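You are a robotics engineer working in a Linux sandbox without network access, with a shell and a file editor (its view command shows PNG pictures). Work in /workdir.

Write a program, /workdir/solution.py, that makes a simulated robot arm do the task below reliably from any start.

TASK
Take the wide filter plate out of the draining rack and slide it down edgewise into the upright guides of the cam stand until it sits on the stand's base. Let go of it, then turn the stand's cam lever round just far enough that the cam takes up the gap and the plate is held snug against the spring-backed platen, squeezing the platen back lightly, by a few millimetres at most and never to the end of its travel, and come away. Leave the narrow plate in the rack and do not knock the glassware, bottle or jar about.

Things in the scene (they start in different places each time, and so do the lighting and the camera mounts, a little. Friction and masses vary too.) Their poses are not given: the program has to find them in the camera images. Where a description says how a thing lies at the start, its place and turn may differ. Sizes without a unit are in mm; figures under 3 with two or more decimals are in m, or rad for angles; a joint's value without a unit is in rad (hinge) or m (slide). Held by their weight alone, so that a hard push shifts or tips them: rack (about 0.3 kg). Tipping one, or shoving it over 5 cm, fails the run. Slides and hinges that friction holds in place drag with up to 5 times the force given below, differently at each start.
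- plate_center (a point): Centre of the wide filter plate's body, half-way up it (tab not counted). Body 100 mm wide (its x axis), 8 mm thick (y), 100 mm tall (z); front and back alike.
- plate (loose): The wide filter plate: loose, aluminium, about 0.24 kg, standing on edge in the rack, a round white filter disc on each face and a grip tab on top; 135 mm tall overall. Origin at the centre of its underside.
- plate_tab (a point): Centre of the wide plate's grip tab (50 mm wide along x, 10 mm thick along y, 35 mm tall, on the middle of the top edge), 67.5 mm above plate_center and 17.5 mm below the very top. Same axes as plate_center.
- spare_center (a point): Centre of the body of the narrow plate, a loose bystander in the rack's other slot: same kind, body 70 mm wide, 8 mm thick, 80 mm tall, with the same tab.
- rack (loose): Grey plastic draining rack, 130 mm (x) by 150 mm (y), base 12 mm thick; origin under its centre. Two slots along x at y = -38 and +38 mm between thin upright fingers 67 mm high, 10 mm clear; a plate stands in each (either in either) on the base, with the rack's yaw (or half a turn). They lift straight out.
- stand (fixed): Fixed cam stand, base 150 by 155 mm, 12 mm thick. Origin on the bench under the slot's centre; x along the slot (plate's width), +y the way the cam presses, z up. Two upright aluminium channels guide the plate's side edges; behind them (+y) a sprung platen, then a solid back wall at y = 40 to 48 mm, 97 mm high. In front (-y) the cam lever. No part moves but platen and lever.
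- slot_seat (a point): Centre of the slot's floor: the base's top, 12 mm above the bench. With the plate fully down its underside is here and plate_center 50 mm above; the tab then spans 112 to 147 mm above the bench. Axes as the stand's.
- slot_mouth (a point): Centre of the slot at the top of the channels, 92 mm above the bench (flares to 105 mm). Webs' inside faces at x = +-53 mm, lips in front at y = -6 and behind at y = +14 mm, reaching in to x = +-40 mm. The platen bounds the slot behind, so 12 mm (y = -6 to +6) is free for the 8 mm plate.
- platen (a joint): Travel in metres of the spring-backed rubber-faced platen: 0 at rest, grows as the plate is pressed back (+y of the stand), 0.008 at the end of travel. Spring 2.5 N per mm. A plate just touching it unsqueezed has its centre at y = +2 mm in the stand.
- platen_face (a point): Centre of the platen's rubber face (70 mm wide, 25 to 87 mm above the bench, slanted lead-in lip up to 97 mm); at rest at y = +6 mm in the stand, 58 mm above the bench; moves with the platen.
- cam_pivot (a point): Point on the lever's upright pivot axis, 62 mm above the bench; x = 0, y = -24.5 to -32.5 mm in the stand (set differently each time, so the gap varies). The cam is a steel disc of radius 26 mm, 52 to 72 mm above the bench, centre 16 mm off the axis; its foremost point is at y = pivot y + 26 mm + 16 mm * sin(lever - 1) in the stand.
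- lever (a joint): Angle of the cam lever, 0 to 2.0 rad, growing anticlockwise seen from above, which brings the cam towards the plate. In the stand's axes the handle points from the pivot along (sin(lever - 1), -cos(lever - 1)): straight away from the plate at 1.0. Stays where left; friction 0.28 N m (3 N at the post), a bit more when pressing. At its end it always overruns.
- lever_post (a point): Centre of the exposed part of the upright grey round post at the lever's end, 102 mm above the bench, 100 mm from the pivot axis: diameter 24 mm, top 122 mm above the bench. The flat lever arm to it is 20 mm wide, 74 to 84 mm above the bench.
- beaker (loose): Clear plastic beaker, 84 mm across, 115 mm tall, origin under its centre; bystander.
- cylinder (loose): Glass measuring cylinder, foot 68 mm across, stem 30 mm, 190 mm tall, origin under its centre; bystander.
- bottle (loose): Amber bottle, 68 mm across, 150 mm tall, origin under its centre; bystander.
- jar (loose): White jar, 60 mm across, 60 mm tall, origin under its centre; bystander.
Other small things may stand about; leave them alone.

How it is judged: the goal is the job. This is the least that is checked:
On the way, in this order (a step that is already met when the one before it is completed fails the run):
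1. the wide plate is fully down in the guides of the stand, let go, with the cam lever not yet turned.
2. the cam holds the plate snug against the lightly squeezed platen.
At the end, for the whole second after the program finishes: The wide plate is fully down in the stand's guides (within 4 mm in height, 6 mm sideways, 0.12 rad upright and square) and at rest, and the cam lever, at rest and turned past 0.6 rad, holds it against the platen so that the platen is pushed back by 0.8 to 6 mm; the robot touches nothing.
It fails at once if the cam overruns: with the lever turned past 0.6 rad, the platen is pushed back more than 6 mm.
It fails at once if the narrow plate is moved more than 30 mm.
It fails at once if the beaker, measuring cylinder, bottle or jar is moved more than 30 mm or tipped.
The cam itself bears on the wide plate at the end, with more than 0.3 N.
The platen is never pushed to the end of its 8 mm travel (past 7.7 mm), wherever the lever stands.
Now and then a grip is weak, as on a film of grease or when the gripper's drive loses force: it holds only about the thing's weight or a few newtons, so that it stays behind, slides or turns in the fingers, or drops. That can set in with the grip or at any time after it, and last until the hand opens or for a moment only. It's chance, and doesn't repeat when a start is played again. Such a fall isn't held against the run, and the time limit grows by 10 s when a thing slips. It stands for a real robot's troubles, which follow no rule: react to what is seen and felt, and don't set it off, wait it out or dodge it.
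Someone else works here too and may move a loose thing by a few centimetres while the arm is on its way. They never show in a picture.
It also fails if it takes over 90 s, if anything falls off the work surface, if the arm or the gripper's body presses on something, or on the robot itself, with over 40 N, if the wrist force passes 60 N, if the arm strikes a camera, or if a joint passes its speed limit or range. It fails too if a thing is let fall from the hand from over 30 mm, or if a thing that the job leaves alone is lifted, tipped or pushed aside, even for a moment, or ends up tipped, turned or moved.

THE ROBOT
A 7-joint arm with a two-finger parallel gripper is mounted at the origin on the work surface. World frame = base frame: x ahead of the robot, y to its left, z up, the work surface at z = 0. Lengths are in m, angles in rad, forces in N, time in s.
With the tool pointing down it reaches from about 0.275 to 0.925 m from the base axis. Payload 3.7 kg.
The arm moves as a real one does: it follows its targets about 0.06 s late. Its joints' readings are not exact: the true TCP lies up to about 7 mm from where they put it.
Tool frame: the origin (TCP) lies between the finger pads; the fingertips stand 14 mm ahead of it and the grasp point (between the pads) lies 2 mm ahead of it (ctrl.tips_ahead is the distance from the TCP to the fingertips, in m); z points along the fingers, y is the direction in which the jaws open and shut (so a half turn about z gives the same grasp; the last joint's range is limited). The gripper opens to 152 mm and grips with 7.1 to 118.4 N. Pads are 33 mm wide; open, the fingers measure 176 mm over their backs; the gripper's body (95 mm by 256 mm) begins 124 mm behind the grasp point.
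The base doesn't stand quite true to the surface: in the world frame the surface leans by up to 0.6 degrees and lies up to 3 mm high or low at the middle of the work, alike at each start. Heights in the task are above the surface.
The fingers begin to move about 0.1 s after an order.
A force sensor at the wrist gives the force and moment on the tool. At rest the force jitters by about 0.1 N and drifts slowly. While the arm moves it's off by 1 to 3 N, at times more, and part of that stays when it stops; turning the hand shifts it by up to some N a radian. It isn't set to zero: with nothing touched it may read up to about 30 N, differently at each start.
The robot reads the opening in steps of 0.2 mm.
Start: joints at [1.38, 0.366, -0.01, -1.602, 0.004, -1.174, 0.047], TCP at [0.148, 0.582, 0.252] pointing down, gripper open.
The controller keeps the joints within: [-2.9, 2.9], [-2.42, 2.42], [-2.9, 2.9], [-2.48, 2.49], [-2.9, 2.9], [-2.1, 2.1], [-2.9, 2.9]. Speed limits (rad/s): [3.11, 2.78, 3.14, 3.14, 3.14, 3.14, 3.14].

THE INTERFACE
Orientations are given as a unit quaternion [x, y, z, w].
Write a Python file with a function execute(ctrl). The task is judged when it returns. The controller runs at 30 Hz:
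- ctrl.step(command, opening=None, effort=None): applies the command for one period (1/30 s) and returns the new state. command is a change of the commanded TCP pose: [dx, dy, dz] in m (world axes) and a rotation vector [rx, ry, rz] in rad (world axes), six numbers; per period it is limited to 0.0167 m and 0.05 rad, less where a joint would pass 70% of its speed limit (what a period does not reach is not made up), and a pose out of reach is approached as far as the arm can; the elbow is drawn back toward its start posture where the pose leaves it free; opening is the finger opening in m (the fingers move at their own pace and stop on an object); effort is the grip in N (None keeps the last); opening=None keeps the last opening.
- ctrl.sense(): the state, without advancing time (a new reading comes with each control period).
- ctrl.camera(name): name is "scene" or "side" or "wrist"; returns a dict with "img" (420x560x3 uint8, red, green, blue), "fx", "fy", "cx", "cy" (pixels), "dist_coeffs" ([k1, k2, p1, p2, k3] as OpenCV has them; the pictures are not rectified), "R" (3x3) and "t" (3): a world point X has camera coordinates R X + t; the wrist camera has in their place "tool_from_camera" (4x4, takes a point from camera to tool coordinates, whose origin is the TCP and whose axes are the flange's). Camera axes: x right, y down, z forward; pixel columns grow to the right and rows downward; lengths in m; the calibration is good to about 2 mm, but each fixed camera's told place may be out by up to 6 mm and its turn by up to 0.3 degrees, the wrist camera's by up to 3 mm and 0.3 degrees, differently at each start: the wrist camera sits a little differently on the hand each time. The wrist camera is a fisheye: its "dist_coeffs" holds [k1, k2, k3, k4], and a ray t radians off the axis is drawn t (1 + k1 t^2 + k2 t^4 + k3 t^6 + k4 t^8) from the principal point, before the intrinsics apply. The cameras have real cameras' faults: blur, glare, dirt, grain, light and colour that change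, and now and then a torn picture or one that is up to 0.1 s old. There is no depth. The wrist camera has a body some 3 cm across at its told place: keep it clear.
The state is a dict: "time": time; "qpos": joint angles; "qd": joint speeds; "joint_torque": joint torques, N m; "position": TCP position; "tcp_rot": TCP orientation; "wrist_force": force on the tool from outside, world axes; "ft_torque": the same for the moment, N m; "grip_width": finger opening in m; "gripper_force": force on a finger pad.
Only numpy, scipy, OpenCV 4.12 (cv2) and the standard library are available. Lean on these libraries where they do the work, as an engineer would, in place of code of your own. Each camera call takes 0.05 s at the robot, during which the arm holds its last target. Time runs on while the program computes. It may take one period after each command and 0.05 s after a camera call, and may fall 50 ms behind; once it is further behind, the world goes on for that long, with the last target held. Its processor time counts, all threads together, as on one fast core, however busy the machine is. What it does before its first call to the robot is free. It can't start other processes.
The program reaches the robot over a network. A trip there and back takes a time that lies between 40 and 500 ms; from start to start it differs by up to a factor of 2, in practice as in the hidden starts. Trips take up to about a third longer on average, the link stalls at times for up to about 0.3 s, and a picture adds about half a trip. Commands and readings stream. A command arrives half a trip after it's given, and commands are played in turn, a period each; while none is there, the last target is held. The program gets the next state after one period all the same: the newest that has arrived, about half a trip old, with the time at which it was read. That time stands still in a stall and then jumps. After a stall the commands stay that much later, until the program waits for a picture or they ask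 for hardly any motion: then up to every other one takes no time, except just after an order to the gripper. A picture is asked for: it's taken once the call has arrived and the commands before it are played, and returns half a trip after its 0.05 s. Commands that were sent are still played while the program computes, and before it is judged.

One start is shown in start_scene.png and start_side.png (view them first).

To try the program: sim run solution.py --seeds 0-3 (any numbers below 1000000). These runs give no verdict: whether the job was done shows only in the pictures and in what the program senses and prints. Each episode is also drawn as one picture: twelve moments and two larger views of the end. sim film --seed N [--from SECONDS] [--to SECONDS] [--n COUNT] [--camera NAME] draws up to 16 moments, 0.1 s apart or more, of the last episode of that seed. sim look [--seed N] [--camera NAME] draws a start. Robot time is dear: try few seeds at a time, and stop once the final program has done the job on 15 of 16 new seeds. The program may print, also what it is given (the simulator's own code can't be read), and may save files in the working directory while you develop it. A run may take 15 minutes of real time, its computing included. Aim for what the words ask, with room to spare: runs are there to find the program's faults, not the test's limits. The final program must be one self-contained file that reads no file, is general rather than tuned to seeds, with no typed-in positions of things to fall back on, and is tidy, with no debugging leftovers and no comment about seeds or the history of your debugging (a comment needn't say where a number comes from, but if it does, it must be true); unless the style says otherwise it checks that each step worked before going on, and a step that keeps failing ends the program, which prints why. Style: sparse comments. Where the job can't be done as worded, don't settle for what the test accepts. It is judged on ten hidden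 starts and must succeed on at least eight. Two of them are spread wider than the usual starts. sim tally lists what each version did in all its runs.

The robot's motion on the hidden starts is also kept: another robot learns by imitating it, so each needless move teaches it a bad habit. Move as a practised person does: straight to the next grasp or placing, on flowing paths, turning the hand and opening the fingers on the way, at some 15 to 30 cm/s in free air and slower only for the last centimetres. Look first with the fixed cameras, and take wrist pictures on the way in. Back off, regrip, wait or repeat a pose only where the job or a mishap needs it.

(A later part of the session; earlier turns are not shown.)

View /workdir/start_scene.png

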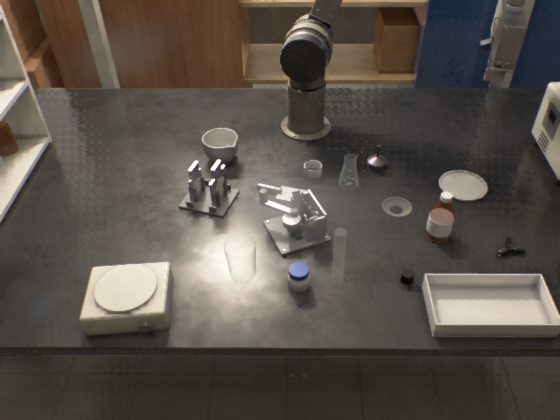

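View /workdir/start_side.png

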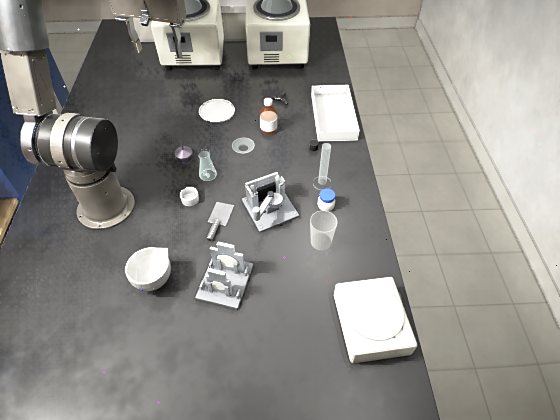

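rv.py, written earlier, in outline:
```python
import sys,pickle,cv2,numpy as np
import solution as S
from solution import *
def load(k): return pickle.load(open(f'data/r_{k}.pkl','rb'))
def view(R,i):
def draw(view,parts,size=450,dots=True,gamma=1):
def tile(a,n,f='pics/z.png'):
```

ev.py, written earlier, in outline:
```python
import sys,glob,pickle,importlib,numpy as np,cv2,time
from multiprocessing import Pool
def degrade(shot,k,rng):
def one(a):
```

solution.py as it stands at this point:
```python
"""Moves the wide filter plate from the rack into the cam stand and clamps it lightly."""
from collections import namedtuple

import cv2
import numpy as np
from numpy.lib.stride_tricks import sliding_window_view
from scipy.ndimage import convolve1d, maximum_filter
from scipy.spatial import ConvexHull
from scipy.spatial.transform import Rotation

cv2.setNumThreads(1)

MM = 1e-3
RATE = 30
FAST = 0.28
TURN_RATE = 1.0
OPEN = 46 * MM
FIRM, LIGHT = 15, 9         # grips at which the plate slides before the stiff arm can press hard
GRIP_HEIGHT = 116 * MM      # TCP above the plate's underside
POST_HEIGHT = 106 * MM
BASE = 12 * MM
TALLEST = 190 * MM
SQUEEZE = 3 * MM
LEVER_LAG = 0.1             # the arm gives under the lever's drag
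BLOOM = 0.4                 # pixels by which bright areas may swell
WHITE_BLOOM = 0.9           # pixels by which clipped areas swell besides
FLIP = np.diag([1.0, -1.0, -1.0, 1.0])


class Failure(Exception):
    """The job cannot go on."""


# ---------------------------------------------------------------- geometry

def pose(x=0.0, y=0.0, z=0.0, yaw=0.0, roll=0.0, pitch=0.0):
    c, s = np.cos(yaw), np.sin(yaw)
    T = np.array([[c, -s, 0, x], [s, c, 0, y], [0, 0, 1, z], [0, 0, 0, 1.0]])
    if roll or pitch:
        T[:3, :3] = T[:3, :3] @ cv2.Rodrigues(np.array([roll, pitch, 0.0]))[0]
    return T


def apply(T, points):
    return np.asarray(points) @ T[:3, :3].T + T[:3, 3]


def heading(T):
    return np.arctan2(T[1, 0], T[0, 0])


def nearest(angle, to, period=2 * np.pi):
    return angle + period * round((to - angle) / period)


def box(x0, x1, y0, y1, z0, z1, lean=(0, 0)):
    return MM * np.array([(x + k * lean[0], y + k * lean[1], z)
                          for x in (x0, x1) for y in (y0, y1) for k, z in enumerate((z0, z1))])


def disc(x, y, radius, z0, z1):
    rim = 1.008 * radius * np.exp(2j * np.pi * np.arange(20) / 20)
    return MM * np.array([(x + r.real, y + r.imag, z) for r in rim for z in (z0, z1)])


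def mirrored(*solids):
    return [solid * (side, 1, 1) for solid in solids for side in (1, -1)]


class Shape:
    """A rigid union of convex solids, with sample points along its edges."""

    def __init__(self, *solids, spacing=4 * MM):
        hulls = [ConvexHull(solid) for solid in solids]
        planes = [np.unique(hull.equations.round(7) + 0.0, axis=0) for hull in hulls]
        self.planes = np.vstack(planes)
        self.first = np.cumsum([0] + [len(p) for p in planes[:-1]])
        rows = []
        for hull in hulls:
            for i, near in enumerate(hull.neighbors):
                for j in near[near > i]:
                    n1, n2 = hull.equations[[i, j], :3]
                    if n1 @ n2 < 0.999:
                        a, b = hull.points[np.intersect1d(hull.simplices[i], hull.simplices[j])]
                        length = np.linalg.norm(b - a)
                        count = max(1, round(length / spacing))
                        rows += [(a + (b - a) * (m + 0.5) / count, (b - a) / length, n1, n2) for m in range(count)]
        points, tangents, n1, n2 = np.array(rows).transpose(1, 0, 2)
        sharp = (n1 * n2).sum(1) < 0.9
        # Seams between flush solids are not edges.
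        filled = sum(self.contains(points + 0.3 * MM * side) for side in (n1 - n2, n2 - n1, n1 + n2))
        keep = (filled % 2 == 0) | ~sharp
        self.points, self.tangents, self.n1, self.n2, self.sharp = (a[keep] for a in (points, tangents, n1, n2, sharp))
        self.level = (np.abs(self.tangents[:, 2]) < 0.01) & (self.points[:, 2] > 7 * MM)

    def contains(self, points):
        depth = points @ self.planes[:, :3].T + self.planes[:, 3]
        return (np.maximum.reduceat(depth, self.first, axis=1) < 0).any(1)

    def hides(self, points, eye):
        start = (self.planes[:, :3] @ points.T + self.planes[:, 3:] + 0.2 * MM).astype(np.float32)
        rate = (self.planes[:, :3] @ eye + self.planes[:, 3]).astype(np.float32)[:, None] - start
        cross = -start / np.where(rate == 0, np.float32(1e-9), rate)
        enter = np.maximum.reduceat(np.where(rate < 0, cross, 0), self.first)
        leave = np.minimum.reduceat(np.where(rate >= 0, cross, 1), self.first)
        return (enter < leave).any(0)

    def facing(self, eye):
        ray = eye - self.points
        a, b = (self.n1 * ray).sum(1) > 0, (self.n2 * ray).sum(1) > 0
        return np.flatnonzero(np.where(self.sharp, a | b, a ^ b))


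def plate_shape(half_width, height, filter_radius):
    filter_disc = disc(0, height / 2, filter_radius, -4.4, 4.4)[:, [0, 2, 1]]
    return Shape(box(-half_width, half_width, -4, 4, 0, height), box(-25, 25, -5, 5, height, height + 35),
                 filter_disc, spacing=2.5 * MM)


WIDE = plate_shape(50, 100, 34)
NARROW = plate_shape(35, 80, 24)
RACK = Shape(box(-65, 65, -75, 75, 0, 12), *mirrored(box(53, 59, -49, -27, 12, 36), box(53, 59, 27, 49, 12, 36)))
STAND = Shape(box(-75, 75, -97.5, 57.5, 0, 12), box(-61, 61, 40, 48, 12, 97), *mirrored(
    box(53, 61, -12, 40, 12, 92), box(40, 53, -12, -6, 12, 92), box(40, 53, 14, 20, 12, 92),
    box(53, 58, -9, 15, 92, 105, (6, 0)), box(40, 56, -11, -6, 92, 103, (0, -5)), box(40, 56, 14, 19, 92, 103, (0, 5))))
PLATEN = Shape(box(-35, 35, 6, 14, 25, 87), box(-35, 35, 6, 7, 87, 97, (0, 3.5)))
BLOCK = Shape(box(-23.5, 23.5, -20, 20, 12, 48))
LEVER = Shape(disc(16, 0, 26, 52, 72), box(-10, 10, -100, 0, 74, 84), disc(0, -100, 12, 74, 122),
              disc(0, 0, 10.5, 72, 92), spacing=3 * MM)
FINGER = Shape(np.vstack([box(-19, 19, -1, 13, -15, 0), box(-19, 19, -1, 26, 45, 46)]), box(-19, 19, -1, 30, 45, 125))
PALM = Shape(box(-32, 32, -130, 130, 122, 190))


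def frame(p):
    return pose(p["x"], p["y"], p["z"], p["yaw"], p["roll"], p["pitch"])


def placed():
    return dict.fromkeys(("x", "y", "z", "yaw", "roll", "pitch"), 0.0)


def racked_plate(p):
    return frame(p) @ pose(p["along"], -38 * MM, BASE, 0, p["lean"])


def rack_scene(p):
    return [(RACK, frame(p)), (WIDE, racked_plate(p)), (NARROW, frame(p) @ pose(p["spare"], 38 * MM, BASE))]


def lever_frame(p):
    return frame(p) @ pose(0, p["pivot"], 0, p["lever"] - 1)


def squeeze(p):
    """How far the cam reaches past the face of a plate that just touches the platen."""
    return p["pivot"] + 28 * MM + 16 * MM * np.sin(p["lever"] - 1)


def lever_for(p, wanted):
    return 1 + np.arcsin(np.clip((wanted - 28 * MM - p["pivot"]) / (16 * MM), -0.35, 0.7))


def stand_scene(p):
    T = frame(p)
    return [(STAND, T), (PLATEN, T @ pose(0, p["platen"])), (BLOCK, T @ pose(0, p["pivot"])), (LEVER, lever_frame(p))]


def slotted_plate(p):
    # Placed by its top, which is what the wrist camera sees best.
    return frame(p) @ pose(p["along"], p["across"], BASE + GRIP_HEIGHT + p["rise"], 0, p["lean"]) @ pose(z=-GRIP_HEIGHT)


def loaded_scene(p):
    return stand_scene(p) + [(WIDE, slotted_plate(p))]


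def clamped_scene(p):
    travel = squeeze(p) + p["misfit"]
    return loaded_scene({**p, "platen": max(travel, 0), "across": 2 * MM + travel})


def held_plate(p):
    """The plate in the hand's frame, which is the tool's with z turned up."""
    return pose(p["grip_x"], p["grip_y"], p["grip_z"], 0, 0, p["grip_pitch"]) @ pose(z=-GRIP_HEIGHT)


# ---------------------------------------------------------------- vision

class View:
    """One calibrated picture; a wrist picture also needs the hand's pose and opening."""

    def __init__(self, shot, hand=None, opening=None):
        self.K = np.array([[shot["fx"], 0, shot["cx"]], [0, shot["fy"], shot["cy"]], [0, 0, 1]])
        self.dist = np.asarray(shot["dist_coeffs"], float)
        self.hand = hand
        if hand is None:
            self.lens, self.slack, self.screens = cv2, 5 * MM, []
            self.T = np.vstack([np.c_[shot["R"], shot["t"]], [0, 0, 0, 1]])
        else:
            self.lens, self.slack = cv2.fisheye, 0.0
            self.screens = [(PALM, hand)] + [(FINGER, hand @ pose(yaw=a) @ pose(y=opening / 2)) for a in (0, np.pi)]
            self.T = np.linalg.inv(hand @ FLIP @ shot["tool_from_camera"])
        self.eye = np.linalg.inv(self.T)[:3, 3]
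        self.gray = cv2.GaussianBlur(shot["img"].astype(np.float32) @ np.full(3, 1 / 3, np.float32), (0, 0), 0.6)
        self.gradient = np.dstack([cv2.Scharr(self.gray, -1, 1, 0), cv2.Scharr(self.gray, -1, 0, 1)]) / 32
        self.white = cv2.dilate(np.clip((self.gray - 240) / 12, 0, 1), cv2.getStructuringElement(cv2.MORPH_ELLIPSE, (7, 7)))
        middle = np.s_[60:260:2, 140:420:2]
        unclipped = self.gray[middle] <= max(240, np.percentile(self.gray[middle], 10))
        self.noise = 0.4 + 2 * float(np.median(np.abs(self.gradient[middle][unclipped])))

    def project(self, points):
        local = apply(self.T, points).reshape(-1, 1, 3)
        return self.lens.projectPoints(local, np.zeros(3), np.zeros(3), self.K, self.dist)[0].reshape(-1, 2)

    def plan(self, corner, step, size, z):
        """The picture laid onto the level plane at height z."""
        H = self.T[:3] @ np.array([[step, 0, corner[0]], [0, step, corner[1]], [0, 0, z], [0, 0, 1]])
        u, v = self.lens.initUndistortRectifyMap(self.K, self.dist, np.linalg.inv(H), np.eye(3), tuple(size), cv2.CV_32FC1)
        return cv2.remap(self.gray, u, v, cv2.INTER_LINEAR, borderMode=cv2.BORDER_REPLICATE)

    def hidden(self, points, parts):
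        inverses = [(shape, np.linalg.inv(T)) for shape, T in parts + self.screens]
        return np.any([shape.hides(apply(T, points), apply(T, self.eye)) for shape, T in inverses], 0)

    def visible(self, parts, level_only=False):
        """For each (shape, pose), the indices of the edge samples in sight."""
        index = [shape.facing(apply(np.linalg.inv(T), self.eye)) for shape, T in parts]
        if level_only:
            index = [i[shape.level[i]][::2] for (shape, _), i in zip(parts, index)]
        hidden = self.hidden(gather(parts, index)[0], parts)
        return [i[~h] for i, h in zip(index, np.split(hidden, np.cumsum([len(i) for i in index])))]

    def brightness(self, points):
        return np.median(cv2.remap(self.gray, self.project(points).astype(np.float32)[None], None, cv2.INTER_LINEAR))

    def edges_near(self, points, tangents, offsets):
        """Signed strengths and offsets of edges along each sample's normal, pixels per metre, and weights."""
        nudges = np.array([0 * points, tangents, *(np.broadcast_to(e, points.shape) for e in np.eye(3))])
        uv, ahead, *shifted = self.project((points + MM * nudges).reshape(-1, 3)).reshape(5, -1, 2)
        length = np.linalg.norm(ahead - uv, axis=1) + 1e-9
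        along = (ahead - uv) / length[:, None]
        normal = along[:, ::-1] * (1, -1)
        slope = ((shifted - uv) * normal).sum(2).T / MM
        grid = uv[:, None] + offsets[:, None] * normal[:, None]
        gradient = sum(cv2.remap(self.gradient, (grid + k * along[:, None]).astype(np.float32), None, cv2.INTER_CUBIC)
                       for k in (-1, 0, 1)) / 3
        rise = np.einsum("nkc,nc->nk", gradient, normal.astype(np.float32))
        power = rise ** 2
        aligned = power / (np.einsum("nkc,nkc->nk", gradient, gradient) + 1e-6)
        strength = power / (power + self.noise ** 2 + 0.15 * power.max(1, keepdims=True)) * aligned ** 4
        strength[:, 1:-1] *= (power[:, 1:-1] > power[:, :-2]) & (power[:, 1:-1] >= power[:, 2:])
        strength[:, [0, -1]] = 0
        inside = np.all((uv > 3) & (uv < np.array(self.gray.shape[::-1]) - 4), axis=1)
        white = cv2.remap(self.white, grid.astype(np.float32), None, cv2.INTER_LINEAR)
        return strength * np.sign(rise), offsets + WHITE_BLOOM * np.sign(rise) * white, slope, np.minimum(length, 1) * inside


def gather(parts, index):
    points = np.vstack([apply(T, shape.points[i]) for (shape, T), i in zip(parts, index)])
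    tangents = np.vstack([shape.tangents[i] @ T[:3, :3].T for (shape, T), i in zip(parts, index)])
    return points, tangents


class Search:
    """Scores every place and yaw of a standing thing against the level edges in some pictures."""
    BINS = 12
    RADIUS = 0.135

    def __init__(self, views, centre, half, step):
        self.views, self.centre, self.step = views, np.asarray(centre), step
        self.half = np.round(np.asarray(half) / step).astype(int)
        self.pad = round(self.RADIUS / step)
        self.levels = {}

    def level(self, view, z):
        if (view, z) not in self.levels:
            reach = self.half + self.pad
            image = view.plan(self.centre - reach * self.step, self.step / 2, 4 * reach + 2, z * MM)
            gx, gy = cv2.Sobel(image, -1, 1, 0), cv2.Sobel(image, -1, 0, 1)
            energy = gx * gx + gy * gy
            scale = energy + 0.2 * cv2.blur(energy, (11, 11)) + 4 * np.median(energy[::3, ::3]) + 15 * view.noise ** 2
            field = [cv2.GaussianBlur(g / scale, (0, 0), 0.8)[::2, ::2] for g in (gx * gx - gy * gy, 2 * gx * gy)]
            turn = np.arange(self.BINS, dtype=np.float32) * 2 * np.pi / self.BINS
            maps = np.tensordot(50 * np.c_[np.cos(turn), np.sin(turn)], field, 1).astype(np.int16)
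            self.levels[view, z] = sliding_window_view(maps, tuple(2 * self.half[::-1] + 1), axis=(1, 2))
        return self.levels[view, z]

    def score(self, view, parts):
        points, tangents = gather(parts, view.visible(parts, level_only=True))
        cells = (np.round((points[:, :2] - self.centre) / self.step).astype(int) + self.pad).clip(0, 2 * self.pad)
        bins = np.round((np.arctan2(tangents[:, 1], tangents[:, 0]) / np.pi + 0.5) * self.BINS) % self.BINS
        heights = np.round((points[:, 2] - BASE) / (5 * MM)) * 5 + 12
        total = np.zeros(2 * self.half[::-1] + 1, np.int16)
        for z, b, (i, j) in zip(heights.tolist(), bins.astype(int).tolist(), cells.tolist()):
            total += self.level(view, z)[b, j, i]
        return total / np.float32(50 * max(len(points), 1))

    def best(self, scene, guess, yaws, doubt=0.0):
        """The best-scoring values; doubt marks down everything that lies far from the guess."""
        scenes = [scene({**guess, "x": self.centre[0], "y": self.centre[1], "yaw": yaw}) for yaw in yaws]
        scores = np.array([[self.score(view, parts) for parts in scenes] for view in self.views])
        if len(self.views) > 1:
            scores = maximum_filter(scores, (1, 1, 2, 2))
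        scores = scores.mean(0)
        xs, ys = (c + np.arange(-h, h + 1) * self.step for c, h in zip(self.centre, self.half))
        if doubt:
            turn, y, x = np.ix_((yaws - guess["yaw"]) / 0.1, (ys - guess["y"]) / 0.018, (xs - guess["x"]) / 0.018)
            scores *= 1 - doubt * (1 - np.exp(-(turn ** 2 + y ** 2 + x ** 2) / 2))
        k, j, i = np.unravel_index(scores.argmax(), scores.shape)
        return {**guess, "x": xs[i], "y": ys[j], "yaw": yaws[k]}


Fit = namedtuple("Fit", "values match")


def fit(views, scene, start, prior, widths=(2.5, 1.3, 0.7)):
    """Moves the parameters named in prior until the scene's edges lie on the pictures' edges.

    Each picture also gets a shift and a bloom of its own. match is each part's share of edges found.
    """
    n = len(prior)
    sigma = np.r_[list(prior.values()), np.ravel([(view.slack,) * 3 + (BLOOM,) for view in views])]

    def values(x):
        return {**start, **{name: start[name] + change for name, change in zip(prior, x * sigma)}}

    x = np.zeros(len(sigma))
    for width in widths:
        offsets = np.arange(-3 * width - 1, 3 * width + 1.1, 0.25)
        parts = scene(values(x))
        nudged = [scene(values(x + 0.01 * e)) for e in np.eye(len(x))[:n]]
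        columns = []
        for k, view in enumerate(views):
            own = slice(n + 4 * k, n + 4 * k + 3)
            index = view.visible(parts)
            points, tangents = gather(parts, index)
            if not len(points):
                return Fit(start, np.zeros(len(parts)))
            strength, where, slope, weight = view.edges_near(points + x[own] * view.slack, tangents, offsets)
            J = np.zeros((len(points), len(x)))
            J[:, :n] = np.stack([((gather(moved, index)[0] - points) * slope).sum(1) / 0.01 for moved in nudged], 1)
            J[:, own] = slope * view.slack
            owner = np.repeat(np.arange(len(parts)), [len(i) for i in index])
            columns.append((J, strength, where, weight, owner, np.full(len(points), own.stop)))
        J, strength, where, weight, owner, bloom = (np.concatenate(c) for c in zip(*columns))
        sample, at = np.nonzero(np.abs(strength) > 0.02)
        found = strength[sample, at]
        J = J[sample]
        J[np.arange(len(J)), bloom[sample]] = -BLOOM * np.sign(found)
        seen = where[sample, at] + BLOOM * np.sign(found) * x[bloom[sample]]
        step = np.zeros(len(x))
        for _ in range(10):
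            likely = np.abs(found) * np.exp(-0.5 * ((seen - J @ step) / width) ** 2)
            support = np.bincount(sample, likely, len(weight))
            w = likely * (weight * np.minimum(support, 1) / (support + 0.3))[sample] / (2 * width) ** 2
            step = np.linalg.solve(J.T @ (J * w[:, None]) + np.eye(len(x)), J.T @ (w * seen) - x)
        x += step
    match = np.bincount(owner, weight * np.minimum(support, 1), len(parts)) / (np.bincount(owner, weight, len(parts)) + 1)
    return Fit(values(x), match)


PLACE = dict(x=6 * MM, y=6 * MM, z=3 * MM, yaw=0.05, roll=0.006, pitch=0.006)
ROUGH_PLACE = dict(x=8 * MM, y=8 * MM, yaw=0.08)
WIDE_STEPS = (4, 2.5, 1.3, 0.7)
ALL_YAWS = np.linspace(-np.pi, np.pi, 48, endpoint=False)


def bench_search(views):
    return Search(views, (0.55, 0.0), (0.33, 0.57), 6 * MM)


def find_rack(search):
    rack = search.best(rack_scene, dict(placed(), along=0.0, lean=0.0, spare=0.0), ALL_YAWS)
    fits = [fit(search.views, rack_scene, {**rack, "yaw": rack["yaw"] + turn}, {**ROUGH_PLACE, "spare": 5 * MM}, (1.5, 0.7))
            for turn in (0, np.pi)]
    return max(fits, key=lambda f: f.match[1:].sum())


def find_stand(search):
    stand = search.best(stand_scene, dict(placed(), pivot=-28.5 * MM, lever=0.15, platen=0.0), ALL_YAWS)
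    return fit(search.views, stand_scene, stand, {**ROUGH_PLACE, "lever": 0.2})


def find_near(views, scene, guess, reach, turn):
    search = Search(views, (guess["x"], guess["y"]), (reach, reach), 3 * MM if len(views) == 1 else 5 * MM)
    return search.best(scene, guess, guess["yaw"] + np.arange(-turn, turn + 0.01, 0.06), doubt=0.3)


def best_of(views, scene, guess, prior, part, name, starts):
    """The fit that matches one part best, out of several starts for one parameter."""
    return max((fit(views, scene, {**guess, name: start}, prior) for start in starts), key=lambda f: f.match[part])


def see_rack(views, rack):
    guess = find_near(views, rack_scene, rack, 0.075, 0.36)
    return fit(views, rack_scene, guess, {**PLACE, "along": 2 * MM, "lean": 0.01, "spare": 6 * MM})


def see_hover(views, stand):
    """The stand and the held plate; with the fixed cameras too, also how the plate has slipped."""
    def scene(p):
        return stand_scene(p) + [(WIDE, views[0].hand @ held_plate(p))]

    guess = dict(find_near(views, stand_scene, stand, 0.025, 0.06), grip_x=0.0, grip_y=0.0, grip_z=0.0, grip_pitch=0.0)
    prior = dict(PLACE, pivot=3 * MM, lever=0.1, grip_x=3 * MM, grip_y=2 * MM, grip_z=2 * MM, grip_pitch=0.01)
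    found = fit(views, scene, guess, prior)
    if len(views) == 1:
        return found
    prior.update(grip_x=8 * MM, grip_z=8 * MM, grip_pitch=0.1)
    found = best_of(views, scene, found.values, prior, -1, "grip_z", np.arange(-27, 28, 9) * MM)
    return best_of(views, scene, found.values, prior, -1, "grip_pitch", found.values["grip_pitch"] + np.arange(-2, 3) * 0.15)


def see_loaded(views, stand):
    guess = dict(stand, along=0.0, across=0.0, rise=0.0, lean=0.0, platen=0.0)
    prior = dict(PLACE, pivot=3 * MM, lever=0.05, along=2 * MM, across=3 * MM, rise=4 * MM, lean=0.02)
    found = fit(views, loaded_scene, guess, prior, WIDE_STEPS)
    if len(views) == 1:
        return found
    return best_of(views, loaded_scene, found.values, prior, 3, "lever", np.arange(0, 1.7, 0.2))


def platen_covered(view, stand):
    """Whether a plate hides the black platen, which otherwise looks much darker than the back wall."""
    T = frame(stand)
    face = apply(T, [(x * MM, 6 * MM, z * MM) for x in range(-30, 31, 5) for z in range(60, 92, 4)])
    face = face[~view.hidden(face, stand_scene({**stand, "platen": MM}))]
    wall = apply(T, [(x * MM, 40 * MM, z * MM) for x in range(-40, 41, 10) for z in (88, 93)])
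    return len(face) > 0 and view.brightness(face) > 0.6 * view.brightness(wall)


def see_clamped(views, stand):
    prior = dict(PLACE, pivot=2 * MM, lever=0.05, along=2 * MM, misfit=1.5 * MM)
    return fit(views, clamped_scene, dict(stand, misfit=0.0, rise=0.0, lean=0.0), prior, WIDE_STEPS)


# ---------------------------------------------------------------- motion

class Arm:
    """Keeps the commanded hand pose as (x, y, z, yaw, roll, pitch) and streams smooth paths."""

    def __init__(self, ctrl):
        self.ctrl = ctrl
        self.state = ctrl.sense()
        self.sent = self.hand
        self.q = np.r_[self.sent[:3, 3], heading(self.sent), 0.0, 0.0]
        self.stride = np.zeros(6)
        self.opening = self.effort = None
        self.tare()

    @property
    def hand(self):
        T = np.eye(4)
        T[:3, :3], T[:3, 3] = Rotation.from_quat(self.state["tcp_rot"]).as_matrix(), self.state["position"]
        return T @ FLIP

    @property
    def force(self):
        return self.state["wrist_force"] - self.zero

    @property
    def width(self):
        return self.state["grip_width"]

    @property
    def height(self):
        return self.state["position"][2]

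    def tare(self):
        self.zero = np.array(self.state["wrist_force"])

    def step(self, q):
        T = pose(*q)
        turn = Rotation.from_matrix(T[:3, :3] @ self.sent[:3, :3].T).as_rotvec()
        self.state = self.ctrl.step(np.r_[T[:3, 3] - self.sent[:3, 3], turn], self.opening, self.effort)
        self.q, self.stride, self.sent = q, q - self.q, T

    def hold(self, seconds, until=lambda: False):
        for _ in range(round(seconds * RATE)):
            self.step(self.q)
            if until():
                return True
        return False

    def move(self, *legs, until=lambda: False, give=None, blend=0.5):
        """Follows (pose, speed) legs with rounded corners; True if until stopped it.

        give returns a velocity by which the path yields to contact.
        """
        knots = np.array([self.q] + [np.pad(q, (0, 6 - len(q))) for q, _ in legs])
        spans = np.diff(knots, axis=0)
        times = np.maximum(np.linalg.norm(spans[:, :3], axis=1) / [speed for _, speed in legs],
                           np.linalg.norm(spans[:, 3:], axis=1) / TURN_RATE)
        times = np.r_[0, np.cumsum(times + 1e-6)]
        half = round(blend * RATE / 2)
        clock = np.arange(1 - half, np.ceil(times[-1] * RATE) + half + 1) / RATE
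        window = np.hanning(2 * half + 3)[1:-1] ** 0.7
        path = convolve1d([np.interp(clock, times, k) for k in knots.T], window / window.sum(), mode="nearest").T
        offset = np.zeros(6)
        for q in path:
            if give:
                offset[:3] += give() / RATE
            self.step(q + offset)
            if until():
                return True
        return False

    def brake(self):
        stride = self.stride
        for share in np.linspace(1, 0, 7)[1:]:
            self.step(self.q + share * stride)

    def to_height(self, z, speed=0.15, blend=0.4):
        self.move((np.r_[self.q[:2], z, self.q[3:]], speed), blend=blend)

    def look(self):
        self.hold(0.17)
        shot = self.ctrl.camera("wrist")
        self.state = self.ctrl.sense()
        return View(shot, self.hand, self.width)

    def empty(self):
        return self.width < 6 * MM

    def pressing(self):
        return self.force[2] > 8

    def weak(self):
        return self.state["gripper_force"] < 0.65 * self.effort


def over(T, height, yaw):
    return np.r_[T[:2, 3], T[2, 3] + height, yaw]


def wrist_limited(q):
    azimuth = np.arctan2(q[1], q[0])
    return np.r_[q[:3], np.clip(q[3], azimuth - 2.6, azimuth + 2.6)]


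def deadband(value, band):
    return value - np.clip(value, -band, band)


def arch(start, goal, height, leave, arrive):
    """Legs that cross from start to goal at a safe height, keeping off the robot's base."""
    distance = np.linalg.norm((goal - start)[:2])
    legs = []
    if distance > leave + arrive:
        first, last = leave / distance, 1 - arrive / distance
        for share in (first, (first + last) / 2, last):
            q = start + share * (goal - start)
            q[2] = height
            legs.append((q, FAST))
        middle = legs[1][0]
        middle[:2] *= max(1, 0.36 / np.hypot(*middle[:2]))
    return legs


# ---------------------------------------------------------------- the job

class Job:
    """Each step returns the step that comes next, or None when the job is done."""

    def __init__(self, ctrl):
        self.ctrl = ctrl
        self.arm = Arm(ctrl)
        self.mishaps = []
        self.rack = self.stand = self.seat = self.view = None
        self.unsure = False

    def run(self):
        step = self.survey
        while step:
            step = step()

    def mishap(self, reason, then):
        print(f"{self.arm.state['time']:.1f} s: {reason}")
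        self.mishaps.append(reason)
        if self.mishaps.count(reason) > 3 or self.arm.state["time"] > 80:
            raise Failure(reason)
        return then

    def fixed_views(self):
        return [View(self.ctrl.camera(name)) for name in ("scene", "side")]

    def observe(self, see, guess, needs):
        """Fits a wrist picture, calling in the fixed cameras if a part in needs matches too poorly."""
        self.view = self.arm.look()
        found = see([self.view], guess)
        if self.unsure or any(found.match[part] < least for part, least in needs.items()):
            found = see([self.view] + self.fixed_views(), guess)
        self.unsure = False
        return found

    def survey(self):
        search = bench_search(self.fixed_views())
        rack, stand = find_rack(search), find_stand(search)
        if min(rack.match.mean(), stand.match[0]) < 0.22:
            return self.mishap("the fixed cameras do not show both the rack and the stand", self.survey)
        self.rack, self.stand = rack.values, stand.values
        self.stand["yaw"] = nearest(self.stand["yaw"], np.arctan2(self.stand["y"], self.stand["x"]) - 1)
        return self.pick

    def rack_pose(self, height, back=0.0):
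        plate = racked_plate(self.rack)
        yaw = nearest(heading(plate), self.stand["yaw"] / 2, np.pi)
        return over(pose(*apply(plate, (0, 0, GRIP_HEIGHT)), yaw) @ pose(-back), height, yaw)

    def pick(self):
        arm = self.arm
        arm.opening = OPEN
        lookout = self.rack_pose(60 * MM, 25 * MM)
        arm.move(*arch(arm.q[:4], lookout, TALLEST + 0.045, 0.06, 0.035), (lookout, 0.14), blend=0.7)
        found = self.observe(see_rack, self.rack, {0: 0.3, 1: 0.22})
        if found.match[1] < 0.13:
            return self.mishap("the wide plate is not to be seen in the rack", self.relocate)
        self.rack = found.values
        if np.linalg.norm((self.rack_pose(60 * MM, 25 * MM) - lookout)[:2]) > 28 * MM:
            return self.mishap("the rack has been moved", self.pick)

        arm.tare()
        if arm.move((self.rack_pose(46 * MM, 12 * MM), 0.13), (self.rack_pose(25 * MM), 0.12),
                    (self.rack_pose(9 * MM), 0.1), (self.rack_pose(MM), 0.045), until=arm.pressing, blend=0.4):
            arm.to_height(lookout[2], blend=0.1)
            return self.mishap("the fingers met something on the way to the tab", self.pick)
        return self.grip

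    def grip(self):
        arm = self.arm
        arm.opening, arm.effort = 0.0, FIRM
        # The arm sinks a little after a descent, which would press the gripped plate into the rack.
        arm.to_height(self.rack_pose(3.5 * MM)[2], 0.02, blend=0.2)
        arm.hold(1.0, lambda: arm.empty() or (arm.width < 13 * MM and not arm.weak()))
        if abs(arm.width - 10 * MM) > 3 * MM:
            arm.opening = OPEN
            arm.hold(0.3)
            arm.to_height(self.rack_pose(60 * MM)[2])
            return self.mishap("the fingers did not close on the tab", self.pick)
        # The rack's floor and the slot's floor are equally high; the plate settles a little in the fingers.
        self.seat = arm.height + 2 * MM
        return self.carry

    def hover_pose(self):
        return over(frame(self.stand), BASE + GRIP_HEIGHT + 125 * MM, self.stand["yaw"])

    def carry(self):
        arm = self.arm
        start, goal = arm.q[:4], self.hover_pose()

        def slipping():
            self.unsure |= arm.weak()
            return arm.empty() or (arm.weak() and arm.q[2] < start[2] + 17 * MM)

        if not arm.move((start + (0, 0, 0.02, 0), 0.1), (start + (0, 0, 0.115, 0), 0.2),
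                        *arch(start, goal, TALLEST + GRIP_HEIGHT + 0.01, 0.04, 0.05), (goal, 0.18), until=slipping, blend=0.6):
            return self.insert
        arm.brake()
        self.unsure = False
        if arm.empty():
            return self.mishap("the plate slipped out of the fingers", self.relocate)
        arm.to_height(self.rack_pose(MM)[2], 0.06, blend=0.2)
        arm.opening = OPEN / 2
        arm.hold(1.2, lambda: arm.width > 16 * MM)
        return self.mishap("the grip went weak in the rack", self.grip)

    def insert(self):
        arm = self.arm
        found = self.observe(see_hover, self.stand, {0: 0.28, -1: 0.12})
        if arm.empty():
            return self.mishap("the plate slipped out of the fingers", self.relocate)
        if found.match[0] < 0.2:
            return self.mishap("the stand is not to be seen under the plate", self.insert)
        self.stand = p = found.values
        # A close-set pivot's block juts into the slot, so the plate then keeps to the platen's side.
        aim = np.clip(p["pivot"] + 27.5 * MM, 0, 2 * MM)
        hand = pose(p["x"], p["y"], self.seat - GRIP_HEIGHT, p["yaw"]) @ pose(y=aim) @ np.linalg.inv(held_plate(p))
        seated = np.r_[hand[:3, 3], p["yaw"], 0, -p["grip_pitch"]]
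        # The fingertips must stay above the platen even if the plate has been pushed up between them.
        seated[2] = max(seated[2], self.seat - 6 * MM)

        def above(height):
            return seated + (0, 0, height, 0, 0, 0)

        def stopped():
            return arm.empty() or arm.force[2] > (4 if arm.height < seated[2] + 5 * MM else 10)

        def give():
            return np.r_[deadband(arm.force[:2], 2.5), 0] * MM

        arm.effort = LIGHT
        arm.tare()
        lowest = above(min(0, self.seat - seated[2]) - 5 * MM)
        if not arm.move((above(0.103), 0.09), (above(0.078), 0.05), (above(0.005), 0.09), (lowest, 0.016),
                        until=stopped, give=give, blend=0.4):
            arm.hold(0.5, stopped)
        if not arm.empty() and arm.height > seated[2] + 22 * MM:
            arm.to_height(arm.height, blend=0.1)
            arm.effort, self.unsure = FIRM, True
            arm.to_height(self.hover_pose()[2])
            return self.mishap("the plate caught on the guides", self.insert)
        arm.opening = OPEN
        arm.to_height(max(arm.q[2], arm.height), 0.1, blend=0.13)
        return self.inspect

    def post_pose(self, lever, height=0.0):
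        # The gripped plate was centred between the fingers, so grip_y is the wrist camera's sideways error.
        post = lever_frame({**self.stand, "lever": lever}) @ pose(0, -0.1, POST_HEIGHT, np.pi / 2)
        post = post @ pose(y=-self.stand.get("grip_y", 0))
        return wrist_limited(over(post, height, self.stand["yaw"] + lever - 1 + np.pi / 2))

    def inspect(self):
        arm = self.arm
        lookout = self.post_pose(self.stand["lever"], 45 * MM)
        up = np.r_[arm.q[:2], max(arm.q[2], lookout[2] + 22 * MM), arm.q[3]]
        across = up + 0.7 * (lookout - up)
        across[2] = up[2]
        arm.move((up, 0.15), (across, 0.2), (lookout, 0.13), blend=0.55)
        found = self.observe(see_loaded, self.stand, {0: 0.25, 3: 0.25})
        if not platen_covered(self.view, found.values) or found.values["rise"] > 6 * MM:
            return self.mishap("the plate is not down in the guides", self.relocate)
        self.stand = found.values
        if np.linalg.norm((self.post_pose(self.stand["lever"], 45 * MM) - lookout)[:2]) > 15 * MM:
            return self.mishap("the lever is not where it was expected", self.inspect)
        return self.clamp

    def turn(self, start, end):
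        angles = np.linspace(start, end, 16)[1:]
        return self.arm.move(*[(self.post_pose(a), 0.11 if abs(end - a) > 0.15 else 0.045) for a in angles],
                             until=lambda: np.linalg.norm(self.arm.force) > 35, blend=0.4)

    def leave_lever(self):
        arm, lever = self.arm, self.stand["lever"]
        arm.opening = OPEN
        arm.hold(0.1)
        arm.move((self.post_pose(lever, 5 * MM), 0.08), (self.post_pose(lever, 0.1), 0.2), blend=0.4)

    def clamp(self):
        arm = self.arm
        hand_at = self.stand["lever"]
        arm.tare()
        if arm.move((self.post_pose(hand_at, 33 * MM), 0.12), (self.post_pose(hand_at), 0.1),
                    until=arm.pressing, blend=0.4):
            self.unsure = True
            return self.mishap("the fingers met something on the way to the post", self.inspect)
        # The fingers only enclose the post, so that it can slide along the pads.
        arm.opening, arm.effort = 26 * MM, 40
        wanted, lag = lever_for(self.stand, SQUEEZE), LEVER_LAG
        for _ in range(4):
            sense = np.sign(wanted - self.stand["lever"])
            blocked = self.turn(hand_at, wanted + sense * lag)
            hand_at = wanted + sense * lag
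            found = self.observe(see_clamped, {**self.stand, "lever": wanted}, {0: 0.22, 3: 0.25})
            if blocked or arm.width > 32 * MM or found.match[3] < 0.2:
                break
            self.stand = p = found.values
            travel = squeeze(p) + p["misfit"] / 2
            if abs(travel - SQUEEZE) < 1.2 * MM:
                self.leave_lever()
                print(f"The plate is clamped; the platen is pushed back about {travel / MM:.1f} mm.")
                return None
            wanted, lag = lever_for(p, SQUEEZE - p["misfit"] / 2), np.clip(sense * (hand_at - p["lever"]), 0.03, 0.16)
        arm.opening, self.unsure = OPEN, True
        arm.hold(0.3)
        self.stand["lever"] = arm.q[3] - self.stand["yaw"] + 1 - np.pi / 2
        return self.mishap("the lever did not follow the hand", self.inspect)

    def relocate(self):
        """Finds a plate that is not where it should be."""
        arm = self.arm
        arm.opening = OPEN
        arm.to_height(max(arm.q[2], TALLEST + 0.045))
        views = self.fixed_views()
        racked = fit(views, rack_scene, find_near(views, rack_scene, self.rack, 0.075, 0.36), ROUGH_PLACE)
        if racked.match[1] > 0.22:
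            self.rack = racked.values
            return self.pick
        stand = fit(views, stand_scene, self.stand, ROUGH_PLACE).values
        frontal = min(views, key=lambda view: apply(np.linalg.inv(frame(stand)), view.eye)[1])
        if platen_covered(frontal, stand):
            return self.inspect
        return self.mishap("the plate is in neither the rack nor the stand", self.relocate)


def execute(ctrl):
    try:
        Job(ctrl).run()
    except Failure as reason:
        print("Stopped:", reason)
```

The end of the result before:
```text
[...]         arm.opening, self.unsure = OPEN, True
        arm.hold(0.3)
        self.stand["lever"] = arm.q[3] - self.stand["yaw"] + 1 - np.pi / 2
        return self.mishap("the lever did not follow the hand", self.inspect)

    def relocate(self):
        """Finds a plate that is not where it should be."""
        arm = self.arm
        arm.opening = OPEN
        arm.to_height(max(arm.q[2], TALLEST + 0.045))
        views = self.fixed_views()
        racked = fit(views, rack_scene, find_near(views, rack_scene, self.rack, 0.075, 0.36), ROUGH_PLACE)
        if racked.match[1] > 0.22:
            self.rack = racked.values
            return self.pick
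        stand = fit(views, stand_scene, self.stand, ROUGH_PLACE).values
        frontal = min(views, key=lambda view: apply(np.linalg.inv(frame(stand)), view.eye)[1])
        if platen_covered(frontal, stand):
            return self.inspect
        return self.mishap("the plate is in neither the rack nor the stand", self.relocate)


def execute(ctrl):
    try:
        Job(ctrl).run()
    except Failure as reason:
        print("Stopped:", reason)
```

```bash
cd /workdir; python3 - <<'E'
s=open('solution.py').read()
def rep(a,b):
    global s
    assert a in s,a
    s=s.replace(a,b)
rep('''        shot = self.ctrl.camera("wrist")
        self.state = self.ctrl.sense()
        return View(shot, self.hand, self.width)
''','''        fresh = self.state["time"] + 0.12
        shot = self.ctrl.camera("wrist")
        self.state = self.ctrl.sense()
        if self.state["time"] < fresh:
            self.hold(0.5, lambda: self.state["time"] >= fresh)
        return View(shot, self.hand, self.width)

    def resync(self):
        """At rest in free air, takes over the measured pose if the controller has cut commands short."""
        self.state = self.ctrl.sense()
        offset = np.linalg.inv(self.sent) @ self.hand
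        if np.linalg.norm(offset[:3, 3]) > 7 * MM or abs(heading(offset)) > 0.025:
            self.sent = self.hand
            self.q = np.r_[self.sent[:3, 3], nearest(heading(self.sent), self.q[3]), self.q[4:]]
''')
rep('''        found = self.observe(see_rack, self.rack, {0: 0.3, 1: 0.22})
''','''        found = self.observe(see_rack, self.rack, {0: 0.3, 1: 0.22})
        arm.resync()
''')
rep('''{0: 0.28, -1: 0.12})
''','''{0: 0.28, -1: 0.12})
        arm.resync()
''')
rep("            self.unsure |= arm.weak()\n","")
rep("        arm.brake()\n        self.unsure = False\n","        arm.brake()\n")
rep('''        arm.opening, self.unsure = OPEN, True
        arm.hold(0.3)
        self.stand["lever"] = arm.q[3] - self.stand["yaw"] + 1 - np.pi / 2
''','''        post = apply(np.linalg.inv(lever_frame({**self.stand, "lever": 1})), arm.hand[:3, 3])
        self.stand["lever"], self.unsure = 1 + np.arctan2(post[0], -post[1]), True
        self.leave_lever()
''')
rep('''        if not arm.move((start + (0, 0, 0.02, 0), 0.1), (start + (0, 0, 0.115, 0), 0.2),
                        *arch(start, goal, TALLEST + GRIP_HEIGHT + 0.01, 0.04, 0.05), (goal, 0.18), until=slipping, blend=0.6):
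''','''        lift = (start + (0, 0, 0.02, 0), 0.1), (start + (0, 0, 0.115, 0), 0.2)
        cross = arch(start, goal, TALLEST + GRIP_HEIGHT + 0.01, 0.04, 0.05)
        if not arm.move(*lift, *cross, (goal, 0.18), until=slipping, blend=0.6):
''')
rep('''        self.white = cv2.dilate(np.clip((self.gray - 240) / 12, 0, 1), cv2.getStructuringElement(cv2.MORPH_ELLIPSE, (7, 7)))
''','''        clipped = np.clip((self.gray - 240) / 12, 0, 1)
        self.white = cv2.dilate(clipped, cv2.getStructuringElement(cv2.MORPH_ELLIPSE, (7, 7)))
''')
rep('''        u, v = self.lens.initUndistortRectifyMap(self.K, self.dist, np.linalg.inv(H), np.eye(3), tuple(size), cv2.CV_32FC1)''','''        u, v = self.lens.initUndistortRectifyMap(self.K, self.dist, np.linalg.inv(H), np.eye(3), tuple(size),
                                                 cv2.CV_32FC1)''')
rep('''        return strength * np.sign(rise), offsets + WHITE_BLOOM * np.sign(rise) * white, slope, np.minimum(length, 1) * inside''','''        sign = np.sign(rise)
        return strength * sign, offsets + WHITE_BLOOM * sign * white, slope, np.minimum(length, 1) * inside''')
rep('''    match = np.bincount(owner, weight * np.minimum(support, 1), len(parts)) / (np.bincount(owner, weight, len(parts)) + 1)
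    return Fit(values(x), match)''','''    matched = np.bincount(owner, weight * np.minimum(support, 1), len(parts))
    return Fit(values(x), matched / (np.bincount(owner, weight, len(parts)) + 1))''')
rep('''    fits = [fit(search.views, rack_scene, {**rack, "yaw": rack["yaw"] + turn}, {**ROUGH_PLACE, "spare": 5 * MM}, (1.5, 0.7))
            for turn in (0, np.pi)]''','''    prior = dict(ROUGH_PLACE, spare=5 * MM)
    fits = [fit(search.views, rack_scene, {**rack, "yaw": rack["yaw"] + turn}, prior, (1.5, 0.7))
            for turn in (0, np.pi)]''')
rep('''    return best_of(views, scene, found.values, prior, -1, "grip_pitch", found.values["grip_pitch"] + np.arange(-2, 3) * 0.15)''','''    pitches = found.values["grip_pitch"] + 0.15 * np.arange(-2, 3)
    return best_of(views, scene, found.values, prior, -1, "grip_pitch", pitches)''')
# named part indices
rep('''def frame(p):''','''# Where the parts come in the scenes' lists.
BODY, RACKED_PLATE, LEVER_PART, PLATE_PART = 0, 1, 3, 4


def frame(p):''')
for a,b in [("{0: 0.3, 1: 0.22}","{BODY: 0.3, RACKED_PLATE: 0.22}"),("{0: 0.28, -1: 0.12}","{BODY: 0.28, PLATE_PART: 0.12}"),("{0: 0.25, 3: 0.25}","{BODY: 0.25, LEVER_PART: 0.25}"),("{0: 0.22, 3: 0.25}","{BODY: 0.22, LEVER_PART: 0.25}"),("match[0]","match[BODY]"),("match[1]","match[RACKED_PLATE]"),("match[1:]","match[RACKED_PLATE:]"),("match[3]","match[LEVER_PART]"),('prior, -1, "','prior, PLATE_PART, "'),('prior, 3, "','prior, LEVER_PART, "')]: rep(a,b)
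open('solution.py','w').write(s)
E
awk 'length>120{print FILENAME": "FNR": "length}' solution.py
cat > t9.py <<'E'
from rv import *
import glob
from ev import degrade
np.set_printoptions(precision=2)
rng=np.random.default_rng(0);A=[]
for f in sorted(glob.glob('data/r_*')):
    R=pickle.load(open(f,'rb'));L=[x for x in R['fits'] if 'rise' in x['prior']];C=[x for x in R['fits'] if 'misfit' in x['prior'] and x['match'][3]>.2]
    if not C: continue
    row=[]
    for k in range(4):
        V=[View(degrade(R['shots'][F['views'][0]][0],k,rng),*R['shots'][F['views'][0]][1:]) for F in(L[0],C[0])]
        l=see_loaded(V[:1],L[0]['start']);c=see_clamped(V[1:],C[0]['start']);w=see_clamped(V[1:],{**C[0]['values'],'lever':C[0]['values']['lever']+.25})
        row.append([l.match[0],l.match[3],c.match[0],c.match[3],w.match[3],platen_covered(V[0],l.values),l.values['rise']*1e3,l.values['pivot']*1e3,1e3*(squeeze(c.values)+c.values['misfit']/2)])
    A.append(row)
A=np.array(A,float);A[:,:,7:]-=A[:,:1,7:]
print(len(A),'Lbody Llever Cbody Clever wronglever covered rise dpivot dtravel')
for k in range(4):print(k,'min',A[:,k].min(0),'\n  med',np.median(A[:,k],0),'\n  max',A[:,k].max(0))
E
OMP_NUM_THREADS=1 python3 t9.py
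```

```text
17 Lbody Llever Cbody Clever wronglever covered rise dpivot dtravel
0 min [ 0.31  0.31  0.36  0.26  0.08  1.   -0.09  0.    0.  ] 
  med [0.47 0.49 0.48 0.44 0.16 1.   1.32 0.   0.  ] 
  max [0.52 0.62 0.52 0.51 0.23 1.   2.02 0.   0.  ]
1 min [ 0.2   0.12  0.24  0.19  0.06  1.   -1.22 -1.58 -0.8 ] 
  med [ 0.32  0.22  0.34  0.26  0.11  1.    0.53 -0.83  0.18] 
  max [0.41 0.55 0.42 0.48 0.16 1.   2.73 0.33 0.72]
2 min [ 0.26  0.15  0.28  0.21  0.07  1.   -0.58 -1.46 -0.44] 
  med [ 0.38  0.29  0.4   0.3   0.13  1.    0.65 -0.54  0.11] 
  max [0.46 0.55 0.46 0.47 0.17 1.   2.76 0.29 1.16]
3 min [ 0.24  0.22  0.27  0.17  0.08  1.   -0.65 -1.14 -0.67] 
  med [ 0.39  0.35  0.37  0.32  0.14  1.    1.01 -0.24  0.04] 
  max [0.46 0.47 0.47 0.4  0.2  1.   1.99 0.28 1.19]
```

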